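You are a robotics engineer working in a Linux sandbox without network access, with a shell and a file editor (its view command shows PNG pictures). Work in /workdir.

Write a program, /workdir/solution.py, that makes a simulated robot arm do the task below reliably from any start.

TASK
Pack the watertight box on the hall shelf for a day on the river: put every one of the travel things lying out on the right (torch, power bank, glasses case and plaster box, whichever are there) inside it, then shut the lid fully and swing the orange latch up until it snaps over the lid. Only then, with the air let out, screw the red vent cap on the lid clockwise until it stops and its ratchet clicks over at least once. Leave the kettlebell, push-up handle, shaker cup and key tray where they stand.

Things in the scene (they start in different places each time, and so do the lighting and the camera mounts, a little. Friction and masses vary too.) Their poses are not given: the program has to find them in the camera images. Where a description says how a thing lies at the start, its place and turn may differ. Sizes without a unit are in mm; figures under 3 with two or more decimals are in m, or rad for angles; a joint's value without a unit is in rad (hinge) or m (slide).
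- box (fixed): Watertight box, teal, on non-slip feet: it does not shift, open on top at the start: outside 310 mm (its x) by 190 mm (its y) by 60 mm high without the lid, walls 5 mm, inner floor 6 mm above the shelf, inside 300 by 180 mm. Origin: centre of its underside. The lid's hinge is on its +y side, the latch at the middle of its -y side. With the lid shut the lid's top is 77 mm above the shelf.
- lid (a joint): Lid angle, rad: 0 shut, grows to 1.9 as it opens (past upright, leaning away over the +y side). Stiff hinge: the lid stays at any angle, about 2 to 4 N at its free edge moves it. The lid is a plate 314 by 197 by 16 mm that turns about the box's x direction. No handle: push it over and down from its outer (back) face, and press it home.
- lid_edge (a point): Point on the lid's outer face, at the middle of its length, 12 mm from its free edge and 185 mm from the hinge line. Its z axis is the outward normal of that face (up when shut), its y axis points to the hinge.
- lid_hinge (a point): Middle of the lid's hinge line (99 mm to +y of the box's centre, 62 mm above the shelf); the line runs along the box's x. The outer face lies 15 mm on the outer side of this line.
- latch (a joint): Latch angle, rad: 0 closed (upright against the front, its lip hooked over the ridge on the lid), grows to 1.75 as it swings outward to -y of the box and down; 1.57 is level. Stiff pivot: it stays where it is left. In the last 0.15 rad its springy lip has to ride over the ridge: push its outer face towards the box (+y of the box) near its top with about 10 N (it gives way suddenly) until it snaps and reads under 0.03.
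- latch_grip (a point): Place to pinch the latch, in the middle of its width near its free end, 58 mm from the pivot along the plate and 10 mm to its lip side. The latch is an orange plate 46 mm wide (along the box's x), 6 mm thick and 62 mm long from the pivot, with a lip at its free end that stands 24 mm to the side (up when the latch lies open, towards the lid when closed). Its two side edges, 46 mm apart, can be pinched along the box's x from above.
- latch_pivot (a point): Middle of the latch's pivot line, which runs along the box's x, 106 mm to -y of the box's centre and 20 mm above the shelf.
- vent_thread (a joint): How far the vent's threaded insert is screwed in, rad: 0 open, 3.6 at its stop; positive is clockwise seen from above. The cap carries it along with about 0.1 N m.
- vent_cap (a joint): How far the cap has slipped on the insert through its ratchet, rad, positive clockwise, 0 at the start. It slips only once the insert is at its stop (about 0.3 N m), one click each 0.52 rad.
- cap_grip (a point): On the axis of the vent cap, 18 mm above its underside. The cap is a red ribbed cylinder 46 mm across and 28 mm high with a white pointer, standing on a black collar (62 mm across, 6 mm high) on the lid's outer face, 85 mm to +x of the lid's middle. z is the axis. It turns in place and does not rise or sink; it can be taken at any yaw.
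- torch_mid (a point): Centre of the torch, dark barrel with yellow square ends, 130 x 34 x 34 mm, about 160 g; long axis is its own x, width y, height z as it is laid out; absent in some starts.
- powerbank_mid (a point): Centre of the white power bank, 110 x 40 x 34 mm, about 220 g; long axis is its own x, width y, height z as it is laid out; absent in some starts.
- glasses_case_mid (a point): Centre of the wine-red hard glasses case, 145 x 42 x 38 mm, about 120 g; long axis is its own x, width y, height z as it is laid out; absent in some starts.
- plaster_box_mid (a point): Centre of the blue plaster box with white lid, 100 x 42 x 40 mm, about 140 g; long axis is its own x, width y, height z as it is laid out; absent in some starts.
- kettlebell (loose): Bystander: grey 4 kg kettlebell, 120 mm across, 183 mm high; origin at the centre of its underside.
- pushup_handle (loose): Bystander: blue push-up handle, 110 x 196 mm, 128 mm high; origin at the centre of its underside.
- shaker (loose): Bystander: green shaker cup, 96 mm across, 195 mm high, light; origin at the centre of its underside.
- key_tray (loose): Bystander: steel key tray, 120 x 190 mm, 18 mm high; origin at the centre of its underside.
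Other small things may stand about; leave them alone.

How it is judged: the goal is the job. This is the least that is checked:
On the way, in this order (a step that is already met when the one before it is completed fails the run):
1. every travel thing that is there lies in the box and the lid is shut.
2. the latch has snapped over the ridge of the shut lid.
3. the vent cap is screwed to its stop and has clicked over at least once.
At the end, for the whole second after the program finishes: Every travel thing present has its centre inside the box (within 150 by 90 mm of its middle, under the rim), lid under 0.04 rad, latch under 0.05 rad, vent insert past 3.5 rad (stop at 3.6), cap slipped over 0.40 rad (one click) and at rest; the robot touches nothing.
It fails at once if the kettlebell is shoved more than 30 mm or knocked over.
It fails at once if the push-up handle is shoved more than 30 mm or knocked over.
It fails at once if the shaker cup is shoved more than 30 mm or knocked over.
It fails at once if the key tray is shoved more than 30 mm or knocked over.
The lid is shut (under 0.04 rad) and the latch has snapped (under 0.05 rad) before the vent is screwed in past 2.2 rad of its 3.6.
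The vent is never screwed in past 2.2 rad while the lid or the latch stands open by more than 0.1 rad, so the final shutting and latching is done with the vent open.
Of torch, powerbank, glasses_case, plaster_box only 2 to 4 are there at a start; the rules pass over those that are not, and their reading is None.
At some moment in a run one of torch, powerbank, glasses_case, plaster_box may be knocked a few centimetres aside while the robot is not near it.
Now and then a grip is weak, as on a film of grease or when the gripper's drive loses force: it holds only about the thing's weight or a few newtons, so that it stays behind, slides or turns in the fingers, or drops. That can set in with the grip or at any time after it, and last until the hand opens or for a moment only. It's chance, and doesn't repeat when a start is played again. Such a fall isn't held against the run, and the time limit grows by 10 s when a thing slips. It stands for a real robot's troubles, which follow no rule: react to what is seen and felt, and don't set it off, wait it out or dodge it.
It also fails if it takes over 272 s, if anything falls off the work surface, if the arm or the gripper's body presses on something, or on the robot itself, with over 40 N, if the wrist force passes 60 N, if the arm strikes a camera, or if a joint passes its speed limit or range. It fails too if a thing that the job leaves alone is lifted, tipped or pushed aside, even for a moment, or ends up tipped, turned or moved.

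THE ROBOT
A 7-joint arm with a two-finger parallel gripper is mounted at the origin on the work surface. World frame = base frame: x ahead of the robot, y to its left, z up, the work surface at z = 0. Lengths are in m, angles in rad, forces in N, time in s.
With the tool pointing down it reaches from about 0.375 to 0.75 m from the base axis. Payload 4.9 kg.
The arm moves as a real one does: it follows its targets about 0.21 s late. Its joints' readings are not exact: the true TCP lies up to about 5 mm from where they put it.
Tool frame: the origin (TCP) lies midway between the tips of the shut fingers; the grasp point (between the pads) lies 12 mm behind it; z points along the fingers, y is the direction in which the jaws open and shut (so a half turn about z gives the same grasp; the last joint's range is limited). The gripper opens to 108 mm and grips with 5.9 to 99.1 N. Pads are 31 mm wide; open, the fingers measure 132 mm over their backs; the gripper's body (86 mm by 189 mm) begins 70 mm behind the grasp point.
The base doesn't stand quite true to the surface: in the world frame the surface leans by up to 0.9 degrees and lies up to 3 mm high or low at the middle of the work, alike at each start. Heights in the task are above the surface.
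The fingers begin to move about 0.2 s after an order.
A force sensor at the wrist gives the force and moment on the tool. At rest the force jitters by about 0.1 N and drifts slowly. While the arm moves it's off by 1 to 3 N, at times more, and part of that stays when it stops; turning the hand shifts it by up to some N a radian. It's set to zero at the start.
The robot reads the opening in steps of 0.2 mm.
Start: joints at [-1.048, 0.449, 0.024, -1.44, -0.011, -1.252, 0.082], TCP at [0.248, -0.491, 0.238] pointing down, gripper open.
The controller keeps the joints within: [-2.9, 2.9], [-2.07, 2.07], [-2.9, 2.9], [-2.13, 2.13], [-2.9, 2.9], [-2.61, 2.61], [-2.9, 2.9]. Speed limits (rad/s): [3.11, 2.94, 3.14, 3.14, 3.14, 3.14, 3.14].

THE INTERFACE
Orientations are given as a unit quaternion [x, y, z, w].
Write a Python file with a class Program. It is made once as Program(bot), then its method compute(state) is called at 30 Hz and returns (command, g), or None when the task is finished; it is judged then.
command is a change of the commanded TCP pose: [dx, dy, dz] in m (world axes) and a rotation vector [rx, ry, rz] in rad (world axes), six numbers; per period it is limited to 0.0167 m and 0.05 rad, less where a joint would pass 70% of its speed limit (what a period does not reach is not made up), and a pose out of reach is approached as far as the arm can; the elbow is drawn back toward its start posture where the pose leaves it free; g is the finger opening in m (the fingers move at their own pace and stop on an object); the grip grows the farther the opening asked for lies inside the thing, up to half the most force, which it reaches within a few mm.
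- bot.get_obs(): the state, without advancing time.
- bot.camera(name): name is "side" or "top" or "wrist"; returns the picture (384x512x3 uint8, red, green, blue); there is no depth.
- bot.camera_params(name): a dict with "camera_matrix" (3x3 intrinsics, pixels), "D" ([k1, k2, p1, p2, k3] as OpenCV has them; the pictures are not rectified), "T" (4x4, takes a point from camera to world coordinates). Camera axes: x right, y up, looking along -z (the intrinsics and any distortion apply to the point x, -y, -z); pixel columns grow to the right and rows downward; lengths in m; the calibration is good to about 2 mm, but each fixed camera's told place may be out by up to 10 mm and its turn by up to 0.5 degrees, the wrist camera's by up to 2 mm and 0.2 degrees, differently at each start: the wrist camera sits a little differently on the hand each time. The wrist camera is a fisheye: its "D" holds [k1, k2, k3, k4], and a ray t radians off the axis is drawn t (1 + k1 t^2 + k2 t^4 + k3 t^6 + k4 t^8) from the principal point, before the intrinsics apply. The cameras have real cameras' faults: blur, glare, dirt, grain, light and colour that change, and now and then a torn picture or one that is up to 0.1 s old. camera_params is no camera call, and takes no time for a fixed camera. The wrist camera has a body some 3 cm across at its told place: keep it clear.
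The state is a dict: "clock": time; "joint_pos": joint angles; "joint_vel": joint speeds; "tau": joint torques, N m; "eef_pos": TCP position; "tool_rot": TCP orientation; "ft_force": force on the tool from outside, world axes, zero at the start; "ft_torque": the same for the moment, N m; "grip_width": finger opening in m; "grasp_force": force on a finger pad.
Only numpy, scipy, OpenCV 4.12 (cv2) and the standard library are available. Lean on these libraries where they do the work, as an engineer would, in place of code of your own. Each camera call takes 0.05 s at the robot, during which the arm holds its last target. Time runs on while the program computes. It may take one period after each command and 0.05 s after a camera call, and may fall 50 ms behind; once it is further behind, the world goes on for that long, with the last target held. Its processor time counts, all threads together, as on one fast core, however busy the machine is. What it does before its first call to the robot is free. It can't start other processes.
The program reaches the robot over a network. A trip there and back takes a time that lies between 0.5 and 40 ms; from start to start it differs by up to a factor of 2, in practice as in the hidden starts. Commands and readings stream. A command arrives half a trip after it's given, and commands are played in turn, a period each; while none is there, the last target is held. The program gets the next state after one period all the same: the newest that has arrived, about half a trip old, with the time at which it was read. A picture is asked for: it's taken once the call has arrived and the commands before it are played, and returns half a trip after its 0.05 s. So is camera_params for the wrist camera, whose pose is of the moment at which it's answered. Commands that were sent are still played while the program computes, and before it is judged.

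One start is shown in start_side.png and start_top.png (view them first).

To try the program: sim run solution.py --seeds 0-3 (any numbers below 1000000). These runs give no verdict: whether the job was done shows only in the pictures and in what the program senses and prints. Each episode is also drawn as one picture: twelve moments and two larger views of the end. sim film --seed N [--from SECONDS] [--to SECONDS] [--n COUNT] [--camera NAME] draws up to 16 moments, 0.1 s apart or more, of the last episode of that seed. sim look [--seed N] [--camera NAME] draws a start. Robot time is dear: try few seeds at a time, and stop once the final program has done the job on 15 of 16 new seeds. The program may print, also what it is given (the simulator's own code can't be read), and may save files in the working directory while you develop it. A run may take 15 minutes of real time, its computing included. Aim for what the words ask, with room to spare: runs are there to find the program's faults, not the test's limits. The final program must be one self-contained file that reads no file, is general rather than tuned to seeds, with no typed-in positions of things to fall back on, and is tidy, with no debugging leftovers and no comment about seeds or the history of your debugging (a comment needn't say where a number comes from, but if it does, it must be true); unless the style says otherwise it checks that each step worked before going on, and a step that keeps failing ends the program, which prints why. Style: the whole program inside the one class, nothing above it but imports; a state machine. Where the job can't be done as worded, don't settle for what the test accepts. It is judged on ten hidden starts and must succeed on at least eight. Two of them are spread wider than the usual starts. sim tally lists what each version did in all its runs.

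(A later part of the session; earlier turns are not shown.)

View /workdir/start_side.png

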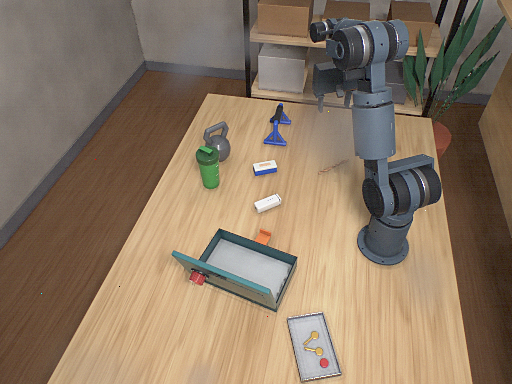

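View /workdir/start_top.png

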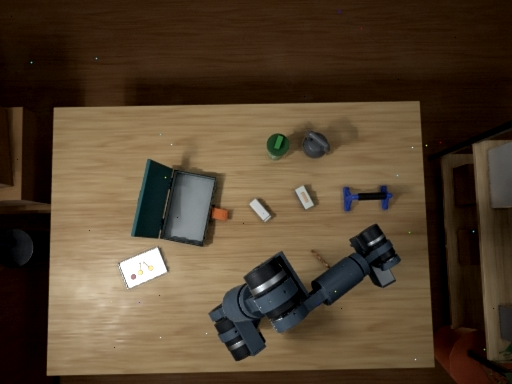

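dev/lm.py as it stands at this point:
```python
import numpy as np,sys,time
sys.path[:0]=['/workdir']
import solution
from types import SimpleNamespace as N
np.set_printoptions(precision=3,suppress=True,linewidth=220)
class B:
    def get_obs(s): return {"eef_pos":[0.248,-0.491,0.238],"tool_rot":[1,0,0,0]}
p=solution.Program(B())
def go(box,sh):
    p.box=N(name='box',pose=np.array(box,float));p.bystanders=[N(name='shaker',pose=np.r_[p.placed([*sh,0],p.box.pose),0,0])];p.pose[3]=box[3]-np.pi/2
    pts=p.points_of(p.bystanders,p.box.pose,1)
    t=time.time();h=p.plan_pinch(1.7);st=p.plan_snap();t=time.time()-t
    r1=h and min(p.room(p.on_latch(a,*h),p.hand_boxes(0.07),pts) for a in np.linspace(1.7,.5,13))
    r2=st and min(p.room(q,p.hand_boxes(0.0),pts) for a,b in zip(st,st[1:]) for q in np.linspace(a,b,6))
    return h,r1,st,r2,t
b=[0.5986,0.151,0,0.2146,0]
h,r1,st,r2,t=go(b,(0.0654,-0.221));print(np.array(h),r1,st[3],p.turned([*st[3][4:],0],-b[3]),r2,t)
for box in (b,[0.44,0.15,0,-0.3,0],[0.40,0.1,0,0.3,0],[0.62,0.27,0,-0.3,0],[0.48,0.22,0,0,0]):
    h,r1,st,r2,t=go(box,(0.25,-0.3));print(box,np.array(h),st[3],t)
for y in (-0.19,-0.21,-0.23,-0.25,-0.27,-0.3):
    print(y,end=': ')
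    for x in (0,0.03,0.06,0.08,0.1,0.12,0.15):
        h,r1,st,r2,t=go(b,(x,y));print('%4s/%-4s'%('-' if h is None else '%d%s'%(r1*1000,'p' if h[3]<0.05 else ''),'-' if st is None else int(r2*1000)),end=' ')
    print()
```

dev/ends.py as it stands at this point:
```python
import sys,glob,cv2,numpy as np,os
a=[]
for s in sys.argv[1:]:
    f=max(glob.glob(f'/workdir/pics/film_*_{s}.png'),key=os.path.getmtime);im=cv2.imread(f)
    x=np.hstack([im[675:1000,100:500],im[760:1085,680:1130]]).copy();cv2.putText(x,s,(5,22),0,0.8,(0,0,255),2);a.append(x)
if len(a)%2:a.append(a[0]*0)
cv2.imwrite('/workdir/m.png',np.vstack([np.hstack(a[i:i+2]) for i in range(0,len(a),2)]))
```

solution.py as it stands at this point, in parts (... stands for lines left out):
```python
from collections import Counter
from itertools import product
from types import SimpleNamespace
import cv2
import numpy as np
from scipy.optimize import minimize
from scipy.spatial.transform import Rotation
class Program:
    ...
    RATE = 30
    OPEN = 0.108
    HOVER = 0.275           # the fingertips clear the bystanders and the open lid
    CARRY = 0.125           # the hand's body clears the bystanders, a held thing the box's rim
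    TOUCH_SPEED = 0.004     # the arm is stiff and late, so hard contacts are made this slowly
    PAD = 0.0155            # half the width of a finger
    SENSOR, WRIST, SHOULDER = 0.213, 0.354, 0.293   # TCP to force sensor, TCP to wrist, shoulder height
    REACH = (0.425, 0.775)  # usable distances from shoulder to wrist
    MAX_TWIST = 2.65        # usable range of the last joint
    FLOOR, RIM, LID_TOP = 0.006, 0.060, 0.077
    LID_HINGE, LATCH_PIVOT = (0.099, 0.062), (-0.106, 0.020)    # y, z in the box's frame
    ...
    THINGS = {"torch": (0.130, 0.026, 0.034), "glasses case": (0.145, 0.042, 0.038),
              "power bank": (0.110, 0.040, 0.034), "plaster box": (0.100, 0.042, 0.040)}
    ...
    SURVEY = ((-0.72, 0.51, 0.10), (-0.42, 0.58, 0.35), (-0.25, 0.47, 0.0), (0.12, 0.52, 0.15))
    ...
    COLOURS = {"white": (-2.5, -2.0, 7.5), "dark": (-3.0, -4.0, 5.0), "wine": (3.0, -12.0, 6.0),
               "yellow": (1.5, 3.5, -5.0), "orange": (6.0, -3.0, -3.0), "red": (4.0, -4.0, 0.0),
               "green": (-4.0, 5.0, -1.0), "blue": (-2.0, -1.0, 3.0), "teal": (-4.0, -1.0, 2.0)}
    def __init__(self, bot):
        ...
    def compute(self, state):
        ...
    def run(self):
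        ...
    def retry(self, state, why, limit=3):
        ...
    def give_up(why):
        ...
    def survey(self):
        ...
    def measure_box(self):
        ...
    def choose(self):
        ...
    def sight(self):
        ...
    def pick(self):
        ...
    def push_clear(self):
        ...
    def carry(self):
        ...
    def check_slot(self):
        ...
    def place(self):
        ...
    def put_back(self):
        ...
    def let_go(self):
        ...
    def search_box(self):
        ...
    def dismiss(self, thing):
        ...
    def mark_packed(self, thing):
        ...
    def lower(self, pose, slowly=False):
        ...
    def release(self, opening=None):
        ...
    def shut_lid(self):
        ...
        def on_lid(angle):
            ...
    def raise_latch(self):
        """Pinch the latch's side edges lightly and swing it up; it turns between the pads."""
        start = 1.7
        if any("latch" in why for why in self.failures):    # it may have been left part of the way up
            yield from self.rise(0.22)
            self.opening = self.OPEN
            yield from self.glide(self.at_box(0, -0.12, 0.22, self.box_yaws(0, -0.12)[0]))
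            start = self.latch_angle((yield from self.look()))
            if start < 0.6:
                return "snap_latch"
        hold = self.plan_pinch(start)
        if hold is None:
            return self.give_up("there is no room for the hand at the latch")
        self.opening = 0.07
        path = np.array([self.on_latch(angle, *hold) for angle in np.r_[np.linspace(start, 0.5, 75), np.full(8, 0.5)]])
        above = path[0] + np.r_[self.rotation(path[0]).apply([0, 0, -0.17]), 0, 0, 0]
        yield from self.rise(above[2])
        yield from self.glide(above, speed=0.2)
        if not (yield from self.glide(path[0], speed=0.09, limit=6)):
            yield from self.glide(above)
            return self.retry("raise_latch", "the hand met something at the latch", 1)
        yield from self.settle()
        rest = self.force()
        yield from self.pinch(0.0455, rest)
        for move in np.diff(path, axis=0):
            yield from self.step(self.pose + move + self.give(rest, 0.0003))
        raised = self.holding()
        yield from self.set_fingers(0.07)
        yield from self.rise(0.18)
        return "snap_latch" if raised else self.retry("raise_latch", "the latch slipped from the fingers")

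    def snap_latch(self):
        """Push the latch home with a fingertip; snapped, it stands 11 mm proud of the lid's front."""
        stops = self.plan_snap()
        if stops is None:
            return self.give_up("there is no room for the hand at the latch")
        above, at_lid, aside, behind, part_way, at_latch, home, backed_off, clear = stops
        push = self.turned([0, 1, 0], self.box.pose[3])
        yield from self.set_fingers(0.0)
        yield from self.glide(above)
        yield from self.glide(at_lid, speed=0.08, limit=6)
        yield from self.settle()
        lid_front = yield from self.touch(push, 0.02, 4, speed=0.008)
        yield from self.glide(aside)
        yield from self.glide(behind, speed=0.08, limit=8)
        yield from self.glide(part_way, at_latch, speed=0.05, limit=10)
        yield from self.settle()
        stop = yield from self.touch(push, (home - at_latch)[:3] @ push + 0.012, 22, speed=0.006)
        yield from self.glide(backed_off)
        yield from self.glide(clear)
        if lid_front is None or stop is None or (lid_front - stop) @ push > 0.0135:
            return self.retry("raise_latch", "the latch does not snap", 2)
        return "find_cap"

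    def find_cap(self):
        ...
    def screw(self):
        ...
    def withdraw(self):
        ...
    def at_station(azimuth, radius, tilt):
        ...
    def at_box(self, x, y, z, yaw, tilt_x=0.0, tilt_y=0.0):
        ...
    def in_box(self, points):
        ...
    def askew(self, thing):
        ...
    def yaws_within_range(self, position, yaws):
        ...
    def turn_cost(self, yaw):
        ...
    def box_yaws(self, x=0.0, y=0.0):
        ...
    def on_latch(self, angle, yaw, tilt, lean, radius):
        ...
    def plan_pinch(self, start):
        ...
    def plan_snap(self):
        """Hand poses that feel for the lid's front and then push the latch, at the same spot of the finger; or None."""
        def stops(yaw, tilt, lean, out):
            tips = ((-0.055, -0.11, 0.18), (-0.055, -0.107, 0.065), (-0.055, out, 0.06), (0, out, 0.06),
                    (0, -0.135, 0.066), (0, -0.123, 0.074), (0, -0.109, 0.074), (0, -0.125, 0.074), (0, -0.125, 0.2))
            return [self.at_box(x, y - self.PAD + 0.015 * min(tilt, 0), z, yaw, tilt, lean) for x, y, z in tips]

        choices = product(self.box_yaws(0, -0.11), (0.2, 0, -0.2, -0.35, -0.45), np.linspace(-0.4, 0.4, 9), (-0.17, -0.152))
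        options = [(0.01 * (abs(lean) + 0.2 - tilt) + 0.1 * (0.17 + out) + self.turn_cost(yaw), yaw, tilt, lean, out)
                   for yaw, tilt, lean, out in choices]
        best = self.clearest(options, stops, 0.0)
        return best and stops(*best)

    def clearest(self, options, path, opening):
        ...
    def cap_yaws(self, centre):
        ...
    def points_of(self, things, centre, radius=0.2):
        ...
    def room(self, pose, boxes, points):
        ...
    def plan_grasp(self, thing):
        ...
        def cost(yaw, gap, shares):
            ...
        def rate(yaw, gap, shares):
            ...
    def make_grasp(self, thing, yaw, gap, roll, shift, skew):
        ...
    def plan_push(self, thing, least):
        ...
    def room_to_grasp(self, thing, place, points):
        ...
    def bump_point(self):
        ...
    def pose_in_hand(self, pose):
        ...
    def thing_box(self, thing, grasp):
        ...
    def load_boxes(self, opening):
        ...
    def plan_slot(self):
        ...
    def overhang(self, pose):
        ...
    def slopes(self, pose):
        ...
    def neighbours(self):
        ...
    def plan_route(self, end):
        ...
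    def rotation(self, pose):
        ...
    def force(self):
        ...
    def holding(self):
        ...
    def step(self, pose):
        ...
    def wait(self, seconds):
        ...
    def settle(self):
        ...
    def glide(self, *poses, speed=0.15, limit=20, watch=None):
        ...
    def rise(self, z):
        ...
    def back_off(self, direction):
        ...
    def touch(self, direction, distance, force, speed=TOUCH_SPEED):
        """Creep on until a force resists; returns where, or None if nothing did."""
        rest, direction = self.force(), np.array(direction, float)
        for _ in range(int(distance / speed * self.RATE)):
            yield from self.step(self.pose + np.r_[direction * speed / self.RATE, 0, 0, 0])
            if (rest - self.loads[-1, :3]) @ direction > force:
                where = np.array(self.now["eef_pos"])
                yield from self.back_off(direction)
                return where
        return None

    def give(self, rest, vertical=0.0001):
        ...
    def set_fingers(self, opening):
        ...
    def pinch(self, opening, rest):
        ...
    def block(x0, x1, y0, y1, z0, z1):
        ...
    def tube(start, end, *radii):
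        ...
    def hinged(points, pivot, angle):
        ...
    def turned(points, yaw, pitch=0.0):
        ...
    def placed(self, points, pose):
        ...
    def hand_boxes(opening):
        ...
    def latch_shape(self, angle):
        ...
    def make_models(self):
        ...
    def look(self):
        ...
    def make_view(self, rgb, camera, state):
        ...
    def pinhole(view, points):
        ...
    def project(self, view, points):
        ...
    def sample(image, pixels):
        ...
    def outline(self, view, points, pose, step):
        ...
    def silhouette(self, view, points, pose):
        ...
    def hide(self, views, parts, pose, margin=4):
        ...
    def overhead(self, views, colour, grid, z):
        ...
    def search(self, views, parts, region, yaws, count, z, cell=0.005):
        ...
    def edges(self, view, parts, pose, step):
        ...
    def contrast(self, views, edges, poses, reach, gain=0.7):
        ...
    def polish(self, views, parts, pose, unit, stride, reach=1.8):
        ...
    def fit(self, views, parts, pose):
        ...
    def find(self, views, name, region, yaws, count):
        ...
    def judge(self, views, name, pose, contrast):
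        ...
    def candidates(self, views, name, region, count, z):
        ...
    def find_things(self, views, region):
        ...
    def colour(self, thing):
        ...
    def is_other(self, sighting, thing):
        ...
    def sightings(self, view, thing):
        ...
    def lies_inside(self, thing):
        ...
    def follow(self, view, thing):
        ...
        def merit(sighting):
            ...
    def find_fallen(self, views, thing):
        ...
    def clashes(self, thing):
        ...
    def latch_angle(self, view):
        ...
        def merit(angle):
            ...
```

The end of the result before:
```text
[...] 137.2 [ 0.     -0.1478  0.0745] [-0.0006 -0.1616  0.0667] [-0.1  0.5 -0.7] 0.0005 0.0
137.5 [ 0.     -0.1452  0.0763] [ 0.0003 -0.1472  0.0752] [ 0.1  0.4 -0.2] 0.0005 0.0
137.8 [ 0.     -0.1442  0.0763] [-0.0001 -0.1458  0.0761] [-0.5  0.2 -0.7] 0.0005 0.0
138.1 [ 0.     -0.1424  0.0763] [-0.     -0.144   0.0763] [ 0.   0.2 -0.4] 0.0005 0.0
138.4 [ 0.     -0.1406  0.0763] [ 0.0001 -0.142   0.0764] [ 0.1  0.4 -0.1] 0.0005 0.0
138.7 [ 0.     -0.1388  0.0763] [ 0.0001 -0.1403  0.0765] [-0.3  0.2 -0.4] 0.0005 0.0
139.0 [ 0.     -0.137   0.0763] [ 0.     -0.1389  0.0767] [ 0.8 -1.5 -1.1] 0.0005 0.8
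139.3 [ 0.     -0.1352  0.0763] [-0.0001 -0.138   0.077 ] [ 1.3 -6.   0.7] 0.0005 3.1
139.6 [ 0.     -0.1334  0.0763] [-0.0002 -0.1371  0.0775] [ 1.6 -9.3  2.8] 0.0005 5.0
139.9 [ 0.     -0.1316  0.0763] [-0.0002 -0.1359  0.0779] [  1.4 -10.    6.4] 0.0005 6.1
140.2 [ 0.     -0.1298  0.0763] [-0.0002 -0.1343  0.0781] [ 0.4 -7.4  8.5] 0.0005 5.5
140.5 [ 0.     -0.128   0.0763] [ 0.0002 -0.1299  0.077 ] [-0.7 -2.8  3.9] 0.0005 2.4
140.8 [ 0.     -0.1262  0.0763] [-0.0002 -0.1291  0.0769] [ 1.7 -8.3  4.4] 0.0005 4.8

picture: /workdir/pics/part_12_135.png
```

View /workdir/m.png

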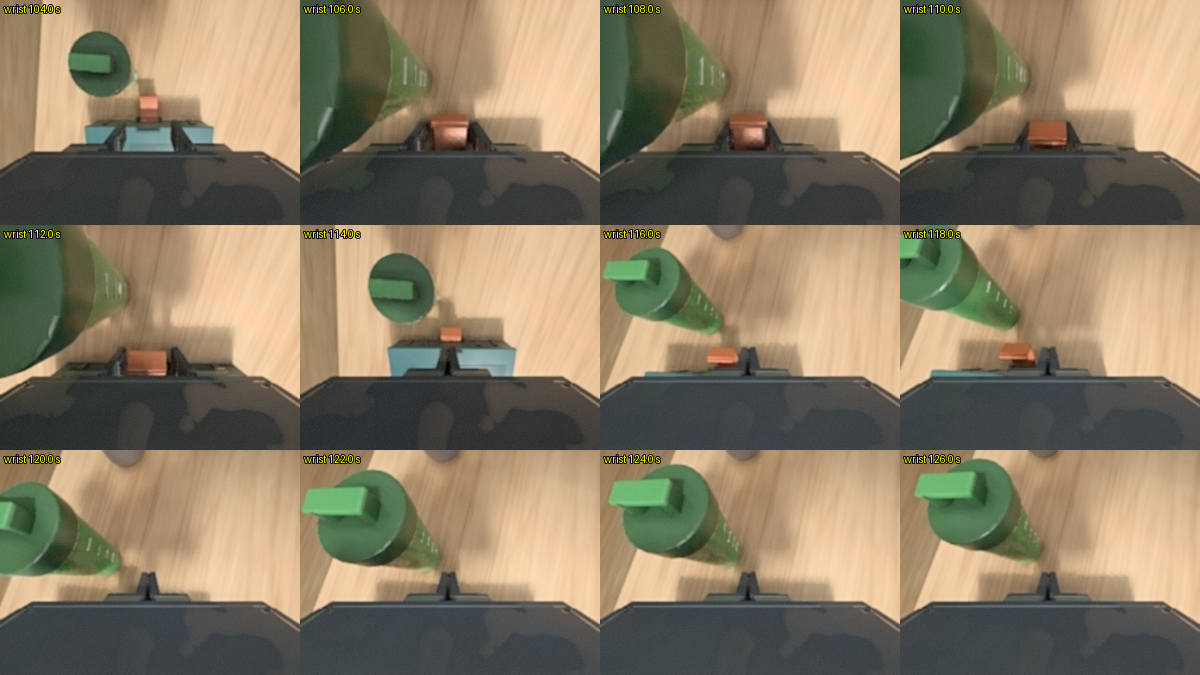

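```bash
cd /workdir && python3 - <<'EOF'
s=open('solution.py').read()
def rep(a,b):
    global s
    assert s.count(a)==1,(s.count(a),a)
    s=s.replace(a,b)
i=s.index('        choices = product(self.box_yaws(0, -0.11)');j=s.index('        best = self.clearest(options, stops')
s=s[:i]+'''        # Tilted far towards the box, the finger would wedge on the latch's corner. A quarter turn makes the hand slim.
        attitudes = [*product(self.box_yaws(0, -0.11), (0.2, 0, -0.15)), (self.box.pose[3], 0.25)]
        options = [(0.01 * abs(lean) + 0.02 * abs(0.2 - tilt) + 0.1 * (0.17 + out) + self.turn_cost(yaw), yaw, tilt, lean, out)
                   for (yaw, tilt), lean, out in product(attitudes, np.linspace(-0.4, 0.4, 9), (-0.17, -0.155))]
'''+s[j:]
rep('self.touch(push, 0.02, 4, speed=0.008)','self.touch(push, 0.03, 4, speed=0.008)')
rep('@ push + 0.012, 22','@ push + 0.022, 22')
rep('''            if (rest - self.loads[-1, :3]) @ direction > force:
''','''            resistance = rest - self.loads[-1, :3]
            if resistance @ direction > force or np.linalg.norm(resistance) > force + 12:
''')
open('solution.py','w').write(s)
EOF
python3 dev/lm.py;awk 'length>130{print FILENAME": "FNR": "length}' solution.py
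cat solution.py dev/wrap.py | sed 's/^        if lid_front is None or stop is None/        print("proud",None if lid_front is None or stop is None else (lid_front-stop)@push, at_latch)\n&/; s/^        if hold is None:/        print("hold",hold)\n&/' > dev/run.py && sim run dev/run.py --seeds 135 | tail -14 && mv data/last.pkl data/r135.pkl; sim tally | tail -2;  python3 - <<'EOF'
import pickle,numpy as np,sys
sys.path.insert(0,'.');import solution
np.set_printoptions(precision=4,suppress=True,linewidth=220)
sh,log=pickle.load(open('/workdir/data/r135.pkl','rb'))
b=np.array([0.5986,0.151,0.0016]);T=solution.Program.turned
for s,p,o,n in [l for l in log if l[3]=='snap_latch'][130::6]: print(round(s['clock'],1),T(s['eef_pos']-b,-0.2138),T(s['ft_force'],-0.2138).round(1),round(s['grip_width'],4),round(s['grasp_force'],1))
EOF
```

```text
[-1.356 -0.1   -0.05   0.034] 0.011080781 [ 0.635 -0.016  0.06   0.215  0.308 -0.24 ] [ 0.25 -0.3   0.  ] 0.017088065 0.842897891998291
[0.5986, 0.151, 0, 0.2146, 0] [-1.356  0.     0.     0.058] [ 0.638 -0.03   0.06  -1.356  0.195  0.043] 0.009422063827514648
[0.44, 0.15, 0, -0.3, 0] [-1.871  0.     0.     0.058] [ 0.385 -0.027  0.06  -1.871  0.191 -0.059] 0.0093231201171875
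[0.4, 0.1, 0, 0.3, 0] [-1.271  0.     0.     0.058] [ 0.455 -0.077  0.06  -1.271  0.191  0.059] 0.009350776672363281
[0.62, 0.27, 0, -0.3, 0] [-1.871  0.     0.     0.058] [ 0.565  0.093  0.06  -1.871  0.191 -0.059] 0.009239435195922852
[0.48, 0.22, 0, 0, 0] [-1.571  0.     0.     0.058] [ 0.48   0.035  0.06  -1.571  0.2    0.   ] 0.009328365325927734
-0.19:    -/-       -/-       -/4       -/23      -/24      5/26     18/33   
-0.21:    -/-       -/-       -/11    10p/24    15p/22    18p/23     18/30   
-0.23:    -/-       -/-     12p/19     18/24     19/20     19/22     21/27   
-0.25:  16p/19    16p/19     14/17     19/23     17/20     19/23     35/21   
-0.27:   17/24     17/24     17/26     20/25     32/20     37/22     50/19   
-0.3:   21/33     21/17     21/20     20/19     38/19     57/23     77/39   
    The power bank is in the box.
    75.7 survey 
    84.5 shut_lid [('box', [0.5986, 0.151, 0.0016, 0.2146, 0.0], 0.54), ('shaker', [0.7098, -0.0511, 0.0, 0.0265, 0.0], 0.46), ('handle', [0.5176, -0.5531, 0.0, 0.2032, 0.0], 0.75), ('kettlebell', [0.7386, -0.3356, 0.0, 2.7717, 0.0], 0.6)]
    hold [np.float64(-1.356236903289794), np.float64(-0.1), np.float64(-0.05), 0.034]
    101.0 raise_latch 
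    112.1 snap_latch 
    proud 0.010344207209733463 [ 0.6281  0.0157  0.0779  0.2146  0.3081 -0.2399]
    128.0 find_cap 
    132.4 screw 
    144.7 withdraw 
    The box is packed, shut and latched, and the vent is screwed in.
    146.4 end 
seed 135 drawn, picture: /workdir/pics/film_79_135.png
1 run
version 23, dev/run.py: 1 runs, on seeds 135; peak wrist force 23 N, highest fall 0 mm, largest shift of a thing to be left alone 0 mm
The program as it stands hasn't run.
116.7 [-0.0548 -0.1232  0.0887] [-0.4  0.6 -0.9] 0.0005 0.0
116.8 [-0.0549 -0.1228  0.0744] [-0.6  0.2 -0.1] 0.0005 0.0
117.0 [-0.0549 -0.1227  0.0688] [-0.3  0.5 -0.1] 0.0005 0.0
117.2 [-0.0553 -0.1226  0.0676] [-0.7  0.2  0. ] 0.0005 0.0
117.5 [-0.0547 -0.1229  0.0676] [-0.4  0.4 -0. ] 0.0005 0.0
117.7 [-0.0548 -0.1228  0.0674] [-0.2  0.2 -0.1] 0.0005 0.0
117.8 [-0.0549 -0.1227  0.0674] [-0.4  0.2 -0.3] 0.0005 0.0
118.0 [-0.0549 -0.1223  0.0674] [-0.6 -0.3 -0.2] 0.0005 0.0
118.2 [-0.0549 -0.1208  0.0674] [-0.2 -0.3 -0.3] 0.0005 0.0
118.5 [-0.055  -0.1192  0.0673] [-0.3  0.4 -0.4] 0.0005 0.0
118.7 [-0.055  -0.1176  0.0673] [-0.1  0.1 -0.4] 0.0005 0.0
118.8 [-0.0547 -0.1161  0.0673] [ 0.1 -0.5 -0.8] 0.0005 0.0
119.0 [-0.0546 -0.1146  0.0673] [-0.5  0.3  0.1] 0.0005 0.0
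119.2 [-0.0549 -0.1129  0.0671] [-0.4  0.1 -0.4] 0.0005 0.0
119.5 [-0.0549 -0.1113  0.0673] [-0.1  0.4 -0.4] 0.0005 0.0
119.7 [-0.0549 -0.1098  0.0674] [-0.3 -0.9 -0.5] 0.0005 0.5
119.8 [-0.0548 -0.1095  0.0674] [-1.4 -5.9 -0.4] 0.0005 3.1
120.0 [-0.0549 -0.1096  0.0678] [-0.2 -2.6 -3.3] 0.0005 1.5
120.2 [-0.0549 -0.1105  0.0679] [-0.8  1.  -0.4] 0.0005 0.0
120.5 [-0.0543 -0.1324  0.0662] [ 0.4  1.9 -1.2] 0.0005 0.0
120.7 [-0.055  -0.1634  0.0625] [-1.3 -1.2 -0.8] 0.0005 0.0
120.8 [-0.0479 -0.1695  0.0628] [-0.4 -0.2 -1.1] 0.0005 0.0
121.0 [-0.0287 -0.17    0.0627] [-0.7  0.3  0.1] 0.0005 0.0
121.2 [-0.0092 -0.1698  0.062 ] [ 0.2 -0.  -1.1] 0.0005 0.0
121.5 [-0.0018 -0.1694  0.0623] [ 0.1  0.4 -0.4] 0.0005 0.0
121.7 [-0.0003 -0.1623  0.0645] [-0.3  0.2 -1.1] 0.0005 0.0
121.8 [ 0.0001 -0.1506  0.07  ] [-0.5 -1.2  1.6] 0.0005 0.7
122.0 [ 0.0002 -0.1412  0.0749] [-0.8 -0.4 -1.2] 0.0005 0.4
122.2 [ 0.0001 -0.1391  0.076 ] [ 0.1 -0.3 -1.4] 0.0005 0.4
122.5 [ 0.0001 -0.1388  0.0762] [-0.  -0.3 -1.4] 0.0005 0.4
122.7 [ 0.0002 -0.1377  0.0764] [-0.2 -0.7 -0.4] 0.0005 0.4
122.8 [ 0.0002 -0.1365  0.0765] [-0.4 -0.9  0.1] 0.0005 0.4
123.0 [ 0.0002 -0.1352  0.0764] [ 0.1 -1.1  0.1] 0.0005 0.4
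123.2 [ 0.0001 -0.1339  0.0764] [-0.  -1.1  0.2] 0.0005 0.4
123.5 [ 0.0001 -0.1327  0.0764] [-0.5 -1.2  0.1] 0.0005 0.5
123.7 [ 0.0001 -0.1315  0.0764] [-0.2 -1.   0.2] 0.0005 0.5
123.8 [ 0.0001 -0.1303  0.0764] [-0.4 -0.7  0.1] 0.0005 0.4
124.0 [ 0.0001 -0.1291  0.0764] [-0.1 -0.5  0.2] 0.0005 0.5
124.2 [ 0.0001 -0.128   0.0764] [-0.1 -0.8  0.3] 0.0005 0.5
124.5 [ 0.0002 -0.1276  0.0765] [-0.8 -4.6  1.3] 0.0005 2.3
124.7 [ 0.0002 -0.1273  0.0766] [-2.3 -7.7  1.7] 0.0005 3.8
124.8 [ 0.0002 -0.1265  0.0767] [-1.9 -6.7  3.4] 0.0005 3.1
125.0 [ 0.0002 -0.1249  0.0768] [-1.6 -5.9  3.7] 0.0005 2.6
125.2 [ 0.0002 -0.1228  0.0766] [-0.1 -2.3  1. ] 0.0005 1.1
125.5 [ 0.     -0.1204  0.0763] [-1.3 -3.7  0.8] 0.0005 1.9
125.7 [ 0.0001 -0.1203  0.0763] [-2.  -7.   0.5] 0.0005 3.6
125.8 [ 0.0001 -0.1202  0.0764] [-2.3 -9.8  0.3] 0.0005 4.9
126.0 [ 0.0001 -0.1201  0.0764] [ -2.8 -12.6   0.5] 0.0005 6.3
126.2 [ 0.0001 -0.12    0.0764] [ -3.2 -15.4   0.4] 0.0005 7.8
126.5 [ 0.0001 -0.1199  0.0765] [ -4.  -18.6   0.6] 0.0005 9.2
126.7 [ 0.0001 -0.1198  0.0765] [ -4.4 -21.5   0.8] 0.0005 10.6
126.8 [-0.0001 -0.1201  0.0766] [  0.  -12.1  -3.9] 0.0005 6.2
127.0 [-0.0002 -0.1204  0.0767] [ 0.8 -3.4 -2.9] 0.0005 1.8
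127.2 [ 0.0005 -0.1285  0.0772] [-0.7  0.4 -0.7] 0.0005 0.0
127.5 [-0.0007 -0.1383  0.082 ] [-1.1 -0.3 -1.9] 0.0005 0.0
127.7 [ 0.0001 -0.1404  0.1114] [-1.3  0.8 -1.2] 0.0005 0.0
127.8 [ 0.0009 -0.1406  0.1531] [ 0.5 -0.1  0.5] 0.0005 0.0
```

```bash
cd /workdir && sed -i 's/(0, -0.125, 0.2))/(0, -0.125, 0.22))/' solution.py && awk 'length>130{print FILENAME": "FNR": "length}' solution.py; sed -n '/    def on_latch/,/    def cap_yaws/p' solution.py; sim run solution.py --seeds 138-141 | grep -v drawn; sim tally | tail -1; python3 dev/ends.py 138 139 140 141
```

View /workdir/m.png

```text
    def on_latch(self, angle, yaw, tilt, lean, radius):
        """Hand pose that pinches the latch at a radius from its pivot: by its lip, or further in by its plate."""
        closed = np.r_[0, self.LATCH_PIVOT] + (0, 0.010 if radius > 0.05 else 0.003, radius)
        _, y, z = self.hinged(closed, self.LATCH_PIVOT, angle)
        tilt *= np.interp(angle, (0.5, 1.3), (0, 1))        # upright again by the time the fingers near the lid
        return self.at_box(0, y, max(z - 0.012, 0.005 + 0.045 * abs(lean) + 0.01 * abs(tilt)), yaw, tilt, lean)

    def plan_pinch(self, start):
        """Yaw, tilt, lean and radius for raising the latch, or None. Only the lip is tall enough for much lean."""
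        grips = [*product(np.linspace(-0.3, 0.3, 7), (0.058,)), *product(np.linspace(-0.1, 0.1, 5), (0.052, 0.043, 0.034))]
        options = [(0.02 * (abs(lean) - tilt) + 0.2 * (0.058 - radius) + self.turn_cost(yaw), yaw, tilt, lean, radius)
                   for yaw, tilt, (lean, radius) in product(self.box_yaws(0, -0.11), np.linspace(0, -0.25, 11), grips)]
        return self.clearest(options, lambda *hold: [self.on_latch(angle, *hold) for angle in np.linspace(start, 0.5, 4)], 0.07)

    def plan_snap(self):
        """Hand poses that feel for the lid's front and then push the latch, at the same spot of the finger; or None."""
        def stops(yaw, tilt, lean, out):
            tips = ((-0.055, -0.11, 0.18), (-0.055, -0.107, 0.065), (-0.055, out, 0.06), (0, out, 0.06),
                    (0, -0.135, 0.066), (0, -0.123, 0.074), (0, -0.109, 0.074), (0, -0.125, 0.074), (0, -0.125, 0.22))
            return [self.at_box(x, y - self.PAD + 0.015 * min(tilt, 0), z, yaw, tilt, lean) for x, y, z in tips]

        # Tilted far towards the box, the finger would wedge on the latch's corner. A quarter turn makes the hand slim.
        attitudes = [*product(self.box_yaws(0, -0.11), (0.2, 0, -0.15)), (self.box.pose[3], 0.25)]
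        options = [(0.01 * abs(lean) + 0.02 * abs(0.2 - tilt) + 0.1 * (0.17 + out) + self.turn_cost(yaw), yaw, tilt, lean, out)
                   for (yaw, tilt), lean, out in product(attitudes, np.linspace(-0.4, 0.4, 9), (-0.17, -0.155))]
        best = self.clearest(options, stops, 0.0)
        return best and stops(*best)

    def clearest(self, options, path, opening):
        """Of options (cost, *arguments of the path), the arguments that best keep the hand clear at the latch, or None."""
        centre, boxes = self.placed([0, -0.12, 0], self.box.pose), self.hand_boxes(opening)
        off_limits = self.points_of(self.bystanders, centre, 0.3)
        shut_box = self.points_of([SimpleNamespace(name="shut box", pose=self.box.pose)], centre)
        best, best_merit, enough = None, -np.inf, 0.018
        for cost, *arguments in sorted(options):
            if best_merit >= enough - cost:
                break
            poses = path(*arguments)
            room = min(enough, *(self.room(pose, boxes, off_limits) for pose in poses))
            merit = 2 * room - enough - cost
            if room > 0.002 and merit > best_merit and all(self.room(pose, boxes, shut_box) > 0.002 for pose in poses):
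                best, best_merit = arguments, merit
        return best

    def cap_yaws(self, centre):
seed 138: ran (132.79 s, 3.25 s of it while the program computed)
  peaks (forces smoothed over 0.04 s; joint_speed as a share of its limit): {'wrist_N': 22.97, 'joint_speed': 0.54}
  printed:
    The power bank is in the box.
    Trying again: the torch slipped from the fingers.
    The torch is in the box.
    The box is packed, shut and latched, and the vent is screwed in.
seed 139: ran (115.72 s, 2.77 s of it while the program computed)
  peaks (forces smoothed over 0.04 s; joint_speed as a share of its limit): {'wrist_N': 23.48, 'joint_speed': 0.57}
  printed:
    The glasses case is in the box.
    The power bank is in the box.
    The box is packed, shut and latched, and the vent is screwed in.
seed 140: ran (140.37 s, 3.92 s of it while the program computed)
  peaks (forces smoothed over 0.04 s; joint_speed as a share of its limit): {'wrist_N': 26.1, 'joint_speed': 0.69}
  printed:
    The glasses case is in the box.
    The power bank is in the box.
    The plaster box is in the box.
    The box is packed, shut and latched, and the vent is screwed in.
seed 141: ran (117.85 s, 2.88 s of it while the program computed)
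  peaks (forces smoothed over 0.04 s; joint_speed as a share of its limit): {'wrist_N': 25.03, 'joint_speed': 0.57}
  printed:
    The glasses case is in the box.
    The power bank is in the box.
    The box is packed, shut and latched, and the vent is screwed in.
4 run
version 24, solution.py as it stands: 4 runs, on seeds 138-141; peak wrist force 26 N, highest fall 0 mm, largest shift of a thing to be left alone 0 mm
```

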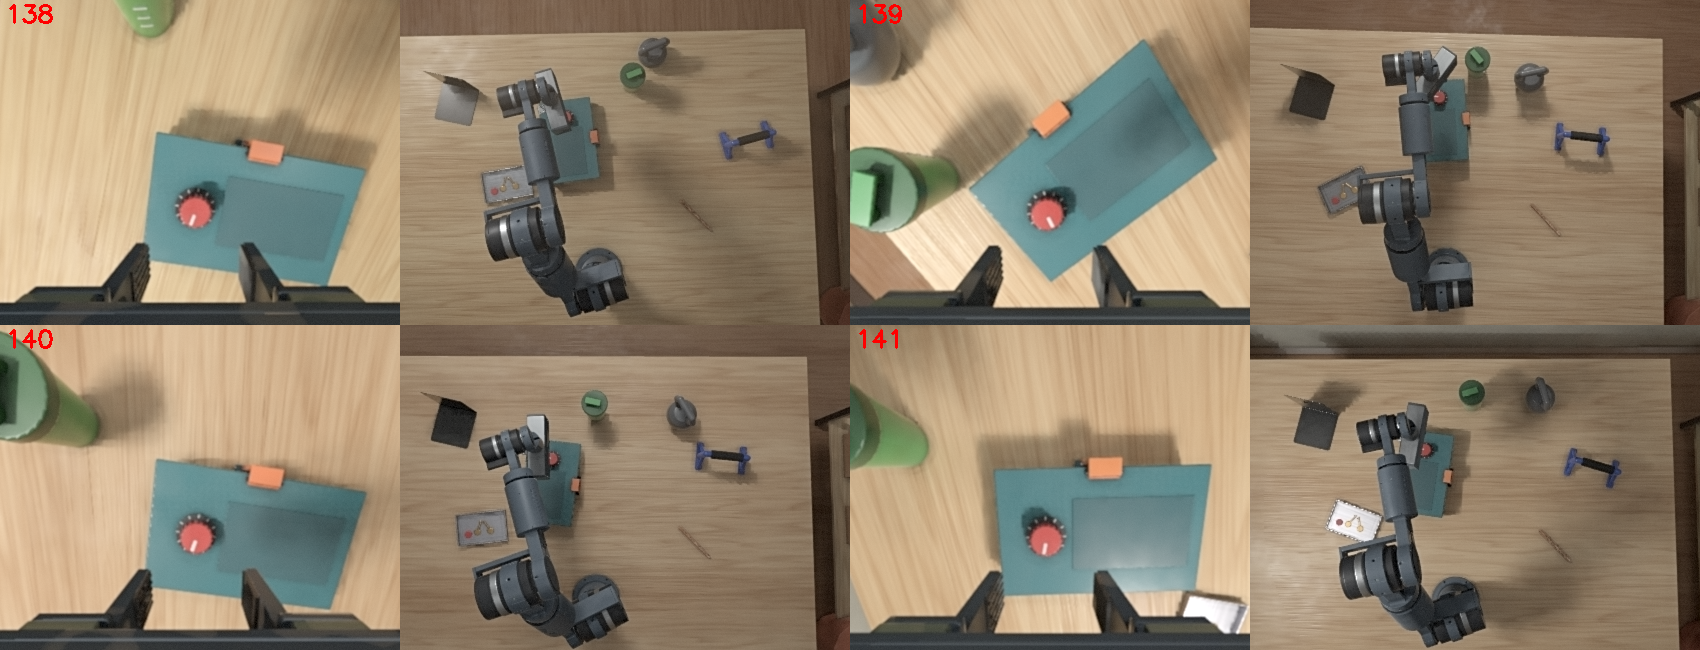

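```bash
cd /workdir && sim run solution.py --seeds 142-145 | grep -v drawn; sim tally | tail -1; python3 dev/ends.py 142 143 144 145
```

View /workdir/m.png

```text
seed 142: ran (115.62 s, 2.82 s of it while the program computed)
  peaks (forces smoothed over 0.04 s; joint_speed as a share of its limit): {'wrist_N': 25.27, 'joint_speed': 0.59}
  printed:
    The glasses case is in the box.
    The plaster box is in the box.
    The box is packed, shut and latched, and the vent is screwed in.
seed 143: ran (118.89 s, 2.89 s of it while the program computed)
  peaks (forces smoothed over 0.04 s; joint_speed as a share of its limit): {'wrist_N': 27.94, 'joint_speed': 0.61}
  printed:
    The torch is in the box.
    The power bank is in the box.
    The box is packed, shut and latched, and the vent is screwed in.
seed 144: ran (149.68 s, 4.17 s of it while the program computed)
  peaks (forces smoothed over 0.04 s; joint_speed as a share of its limit): {'wrist_N': 25.48, 'joint_speed': 0.58}
  printed:
    The torch is in the box.
    The power bank is in the box.
    The plaster box is in the box.
    The box is packed, shut and latched, and the vent is screwed in.
seed 145: ran (152.52 s, 6.6 s of it while the program computed)
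  peaks (forces smoothed over 0.04 s; joint_speed as a share of its limit): {'wrist_N': 23.6, 'joint_speed': 0.57}
  printed:
    The torch is in the box.
    The power bank is in the box.
    The plaster box is in the box.
    The box is packed, shut and latched, and the vent is screwed in.
4 run
version 24, solution.py as it stands: 8 runs, on seeds 138-145; peak wrist force 28 N, highest fall 1 mm, largest shift of a thing to be left alone 0 mm
```

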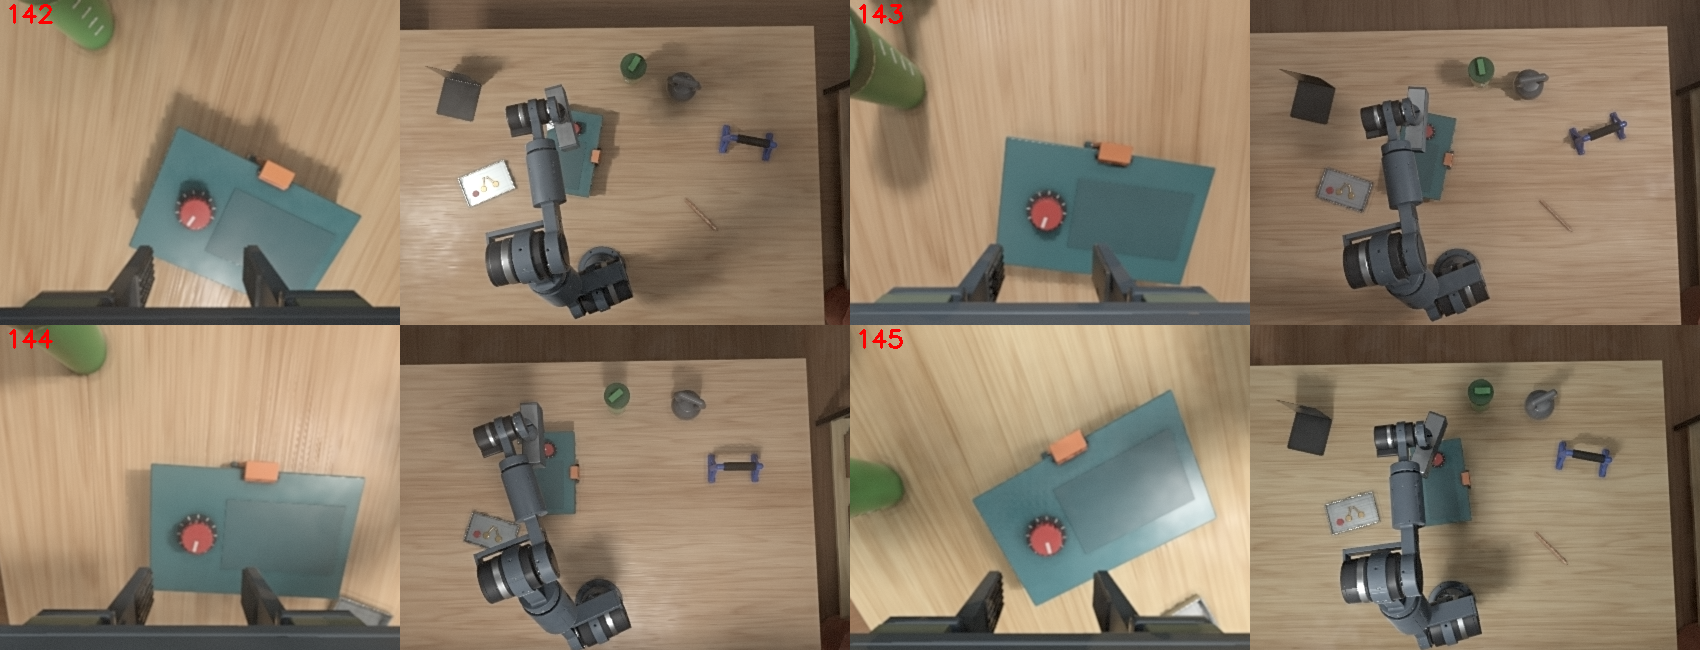

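```bash
cd /workdir && sim run solution.py --seeds 146-149 | grep -v drawn; sim tally | tail -1; python3 dev/ends.py 146 147 148 149
```

View /workdir/m.png

```text
seed 146: ran (117.09 s, 2.84 s of it while the program computed)
  peaks (forces smoothed over 0.04 s; joint_speed as a share of its limit): {'wrist_N': 23.42, 'joint_speed': 0.5}
  printed:
    The power bank is in the box.
    The plaster box is in the box.
    The box is packed, shut and latched, and the vent is screwed in.
seed 147: ran (118.67 s, 2.92 s of it while the program computed)
  peaks (forces smoothed over 0.04 s; joint_speed as a share of its limit): {'wrist_N': 26.05, 'joint_speed': 0.53}
  printed:
    The power bank is in the box.
    The plaster box is in the box.
    The box is packed, shut and latched, and the vent is screwed in.
seed 148: ran (136.35 s, 8.18 s of it while the program computed)
  peaks (forces smoothed over 0.04 s; joint_speed as a share of its limit): {'wrist_N': 25.66, 'joint_speed': 0.54}
  printed:
    The power bank is in the box.
    The plaster box is in the box.
    Trying again: a faint sighting was no travel thing.
    The box is packed, shut and latched, and the vent is screwed in.
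seed 149: ran (117.72 s, 2.82 s of it while the program computed)
  peaks (forces smoothed over 0.04 s; joint_speed as a share of its limit): {'wrist_N': 26.66, 'joint_speed': 0.55}
  printed:
    The torch is in the box.
    The power bank is in the box.
    The box is packed, shut and latched, and the vent is screwed in.
4 run
version 24, solution.py as it stands: 12 runs, on seeds 138-149; peak wrist force 28 N, highest fall 1 mm, largest shift of a thing to be left alone 0 mm
```

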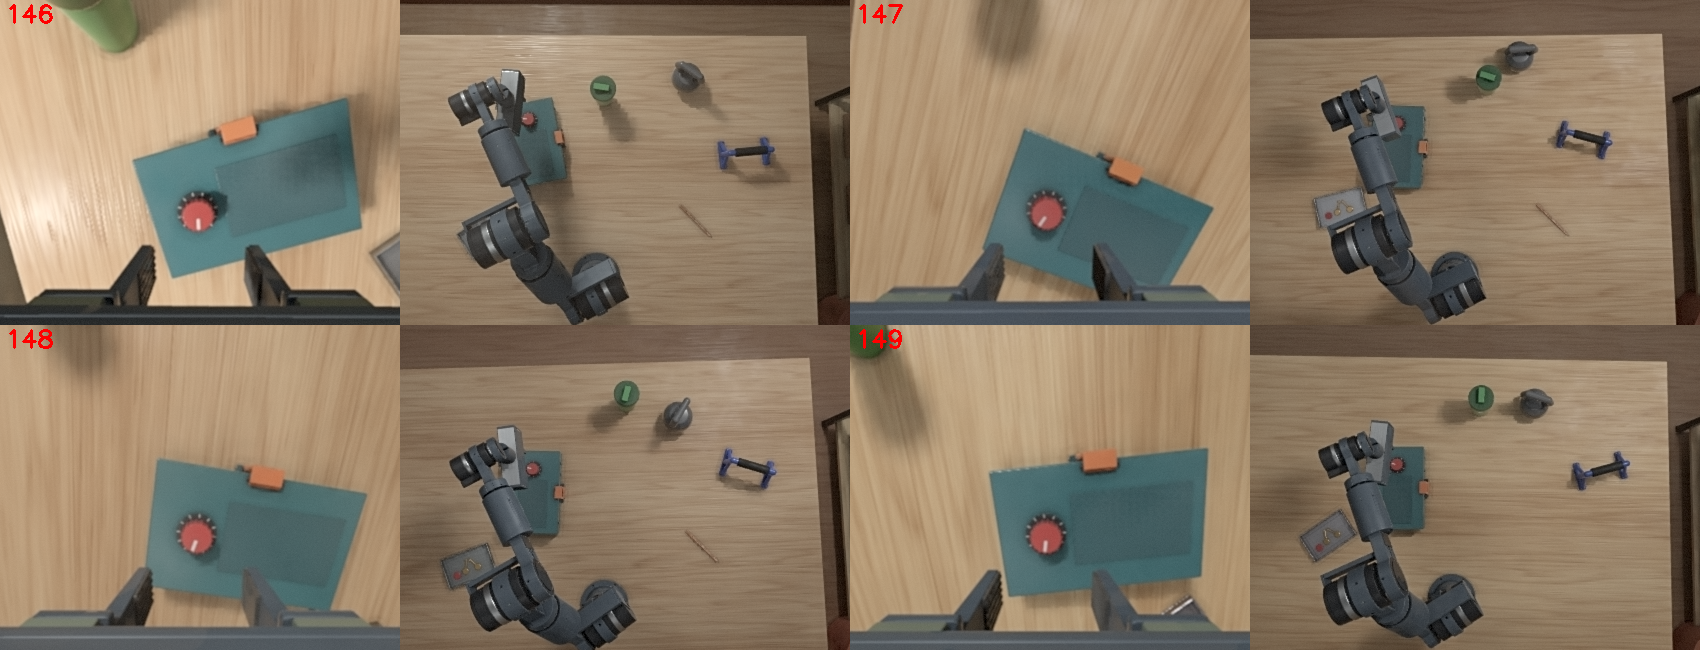

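```bash
cd /workdir && sim run solution.py --seeds 150-153 | grep -v drawn; sim tally | tail -14; python3 dev/ends.py 150 151 152 153; wc -l solution.py; grep -n -i "seed\|open(\|pickle\|debug" solution.py; head -12 solution.py
```

View /workdir/m.png

```text
seed 150: ran (164.44 s, 4.82 s of it while the program computed)
  peaks (forces smoothed over 0.04 s; joint_speed as a share of its limit): {'wrist_N': 23.62, 'joint_speed': 0.5}
  printed:
    The torch is in the box.
    The glasses case is in the box.
    The power bank is in the box.
    The plaster box is in the box.
    The box is packed, shut and latched, and the vent is screwed in.
seed 151: ran (145.47 s, 4.52 s of it while the program computed)
  peaks (forces smoothed over 0.04 s; joint_speed as a share of its limit): {'wrist_N': 25.12, 'joint_speed': 0.53}
  printed:
    The torch is in the box.
    The plaster box is in the box.
    Trying again: a faint sighting was no travel thing.
    The box is packed, shut and latched, and the vent is screwed in.
seed 152: ran (140.19 s, 6.57 s of it while the program computed)
  peaks (forces smoothed over 0.04 s; joint_speed as a share of its limit): {'wrist_N': 25.56, 'joint_speed': 0.55}
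  printed:
    The torch is in the box.
    The plaster box is in the box.
    Trying again: a faint sighting was no travel thing.
    The box is packed, shut and latched, and the vent is screwed in.
seed 153: ran (163.41 s, 6.36 s of it while the program computed)
  peaks (forces smoothed over 0.04 s; joint_speed as a share of its limit): {'wrist_N': 27.91, 'joint_speed': 0.58}
  printed:
    The torch is in the box.
    The power bank is in the box.
    Trying again: a faint sighting was no travel thing.
    Trying again: the latch does not snap.
    The box is packed, shut and latched, and the vent is screwed in.
4 run
versions 1-12: 50 runs
version 13, dev/run.py: 1 runs, on seeds 116; peak wrist force 10 N, highest fall 0 mm, largest shift of a thing to be left alone 2 mm
version 14, solution.py: 1 runs, on seeds 116; peak wrist force 26 N, highest fall 81 mm, largest shift of a thing to be left alone 0 mm
version 15, solution.py: 5 runs, on seeds 116,118-121; peak wrist force 29 N, highest fall 0 mm, largest shift of a thing to be left alone 0 mm
version 16, dev/run.py: 1 runs, on seeds 118; peak wrist force 8 N, highest fall 0 mm, largest shift of a thing to be left alone 0 mm
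version 17, dev/run.py: 1 runs, on seeds 118; peak wrist force 8 N, highest fall 0 mm, largest shift of a thing to be left alone 0 mm
version 18, solution.py: 12 runs, on seeds 122-133; peak wrist force 28 N, highest fall 2 mm, largest shift of a thing to be left alone 0 mm
version 19, dev/run.py: 1 runs, on seeds 131; peak wrist force 25 N, highest fall 67 mm, largest shift of a thing to be left alone 0 mm
version 20, solution.py: 4 runs, on seeds 134-137; peak wrist force 41 N, highest fall 0 mm, largest shift of a thing to be left alone 7 mm
version 21, dev/run.py: 1 runs, on seeds 135; peak wrist force 2 N, highest fall 0 mm, largest shift of a thing to be left alone 0 mm
version 22, dev/run.py: 1 runs, on seeds 135; peak wrist force 26 N, highest fall 0 mm, largest shift of a thing to be left alone 0 mm
version 23, dev/run.py: 1 runs, on seeds 135; peak wrist force 23 N, highest fall 0 mm, largest shift of a thing to be left alone 0 mm
version 24, solution.py as it stands: 16 runs, on seeds 138-153; peak wrist force 28 N, highest fall 1 mm, largest shift of a thing to be left alone 0 mm
1212 solution.py
from collections import Counter
from itertools import product
from types import SimpleNamespace

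import cv2
import numpy as np
from scipy.optimize import minimize
from scipy.spatial.transform import Rotation


class Program:
    """Packs the travel things into the box, shuts and latches it, and screws the vent in.
```

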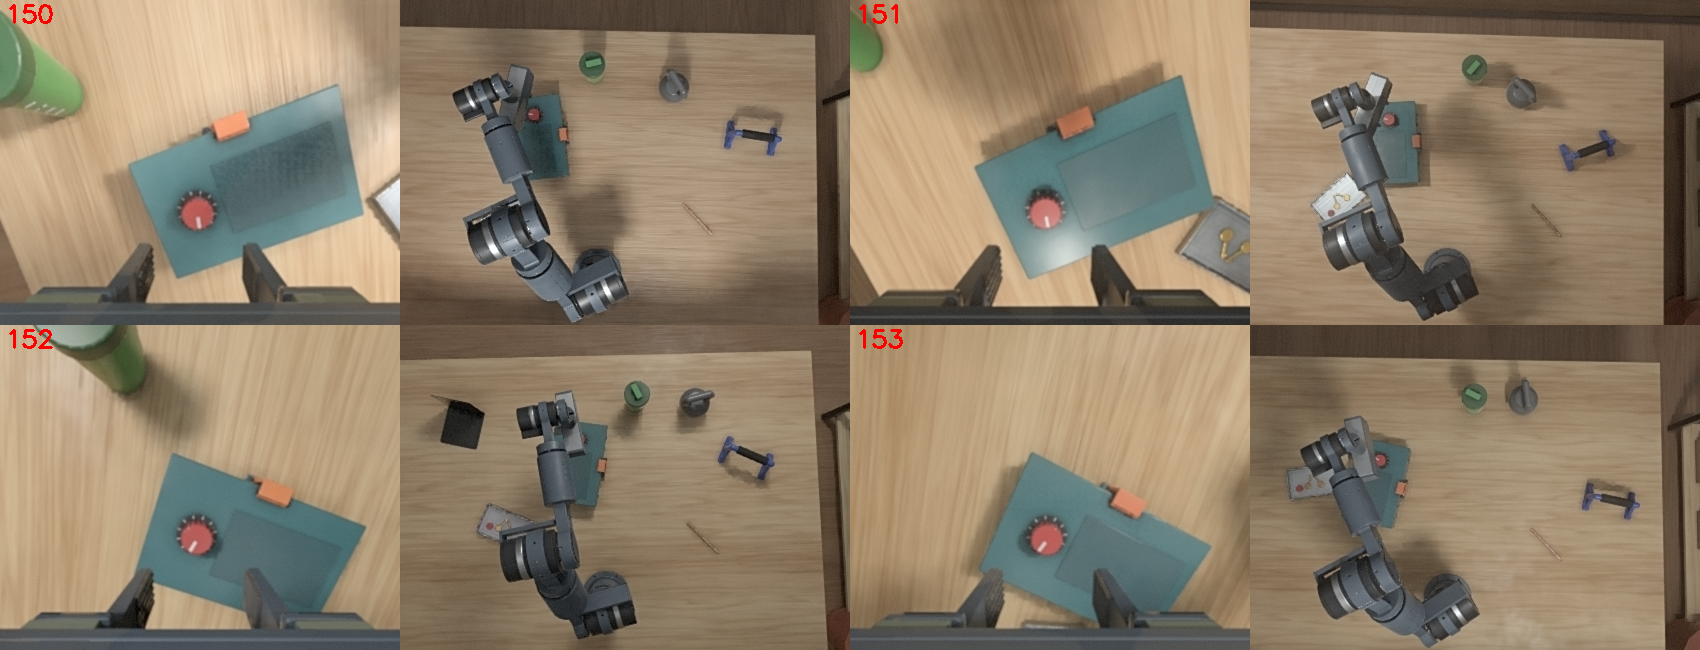

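```bash
cd /workdir && sim film --seed 153 --from 112 --to 146 --n 16 --camera wrist; cp $(ls -t pics/part_*_153.png | head -1) m.png
```

View /workdir/m.png

```text
picture: /workdir/pics/part_13_153.png
```

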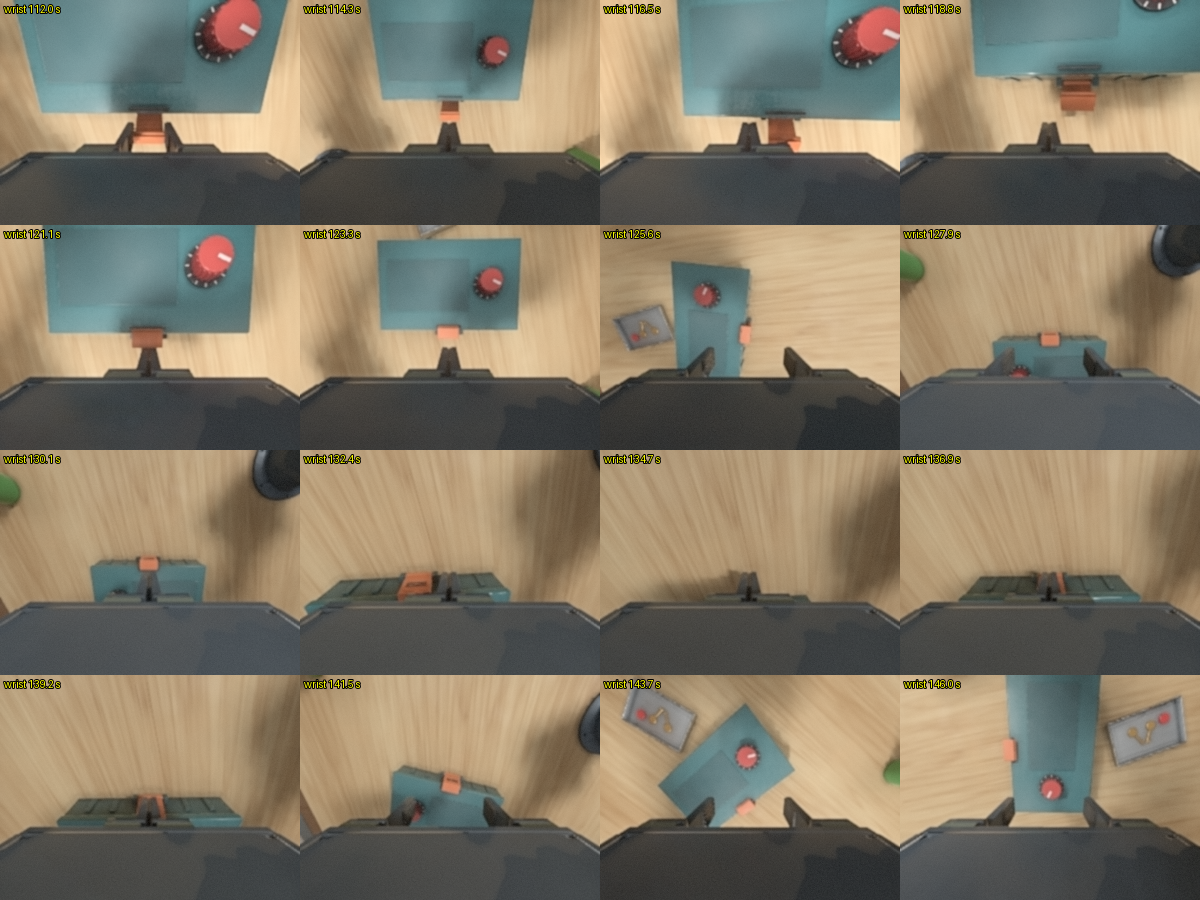

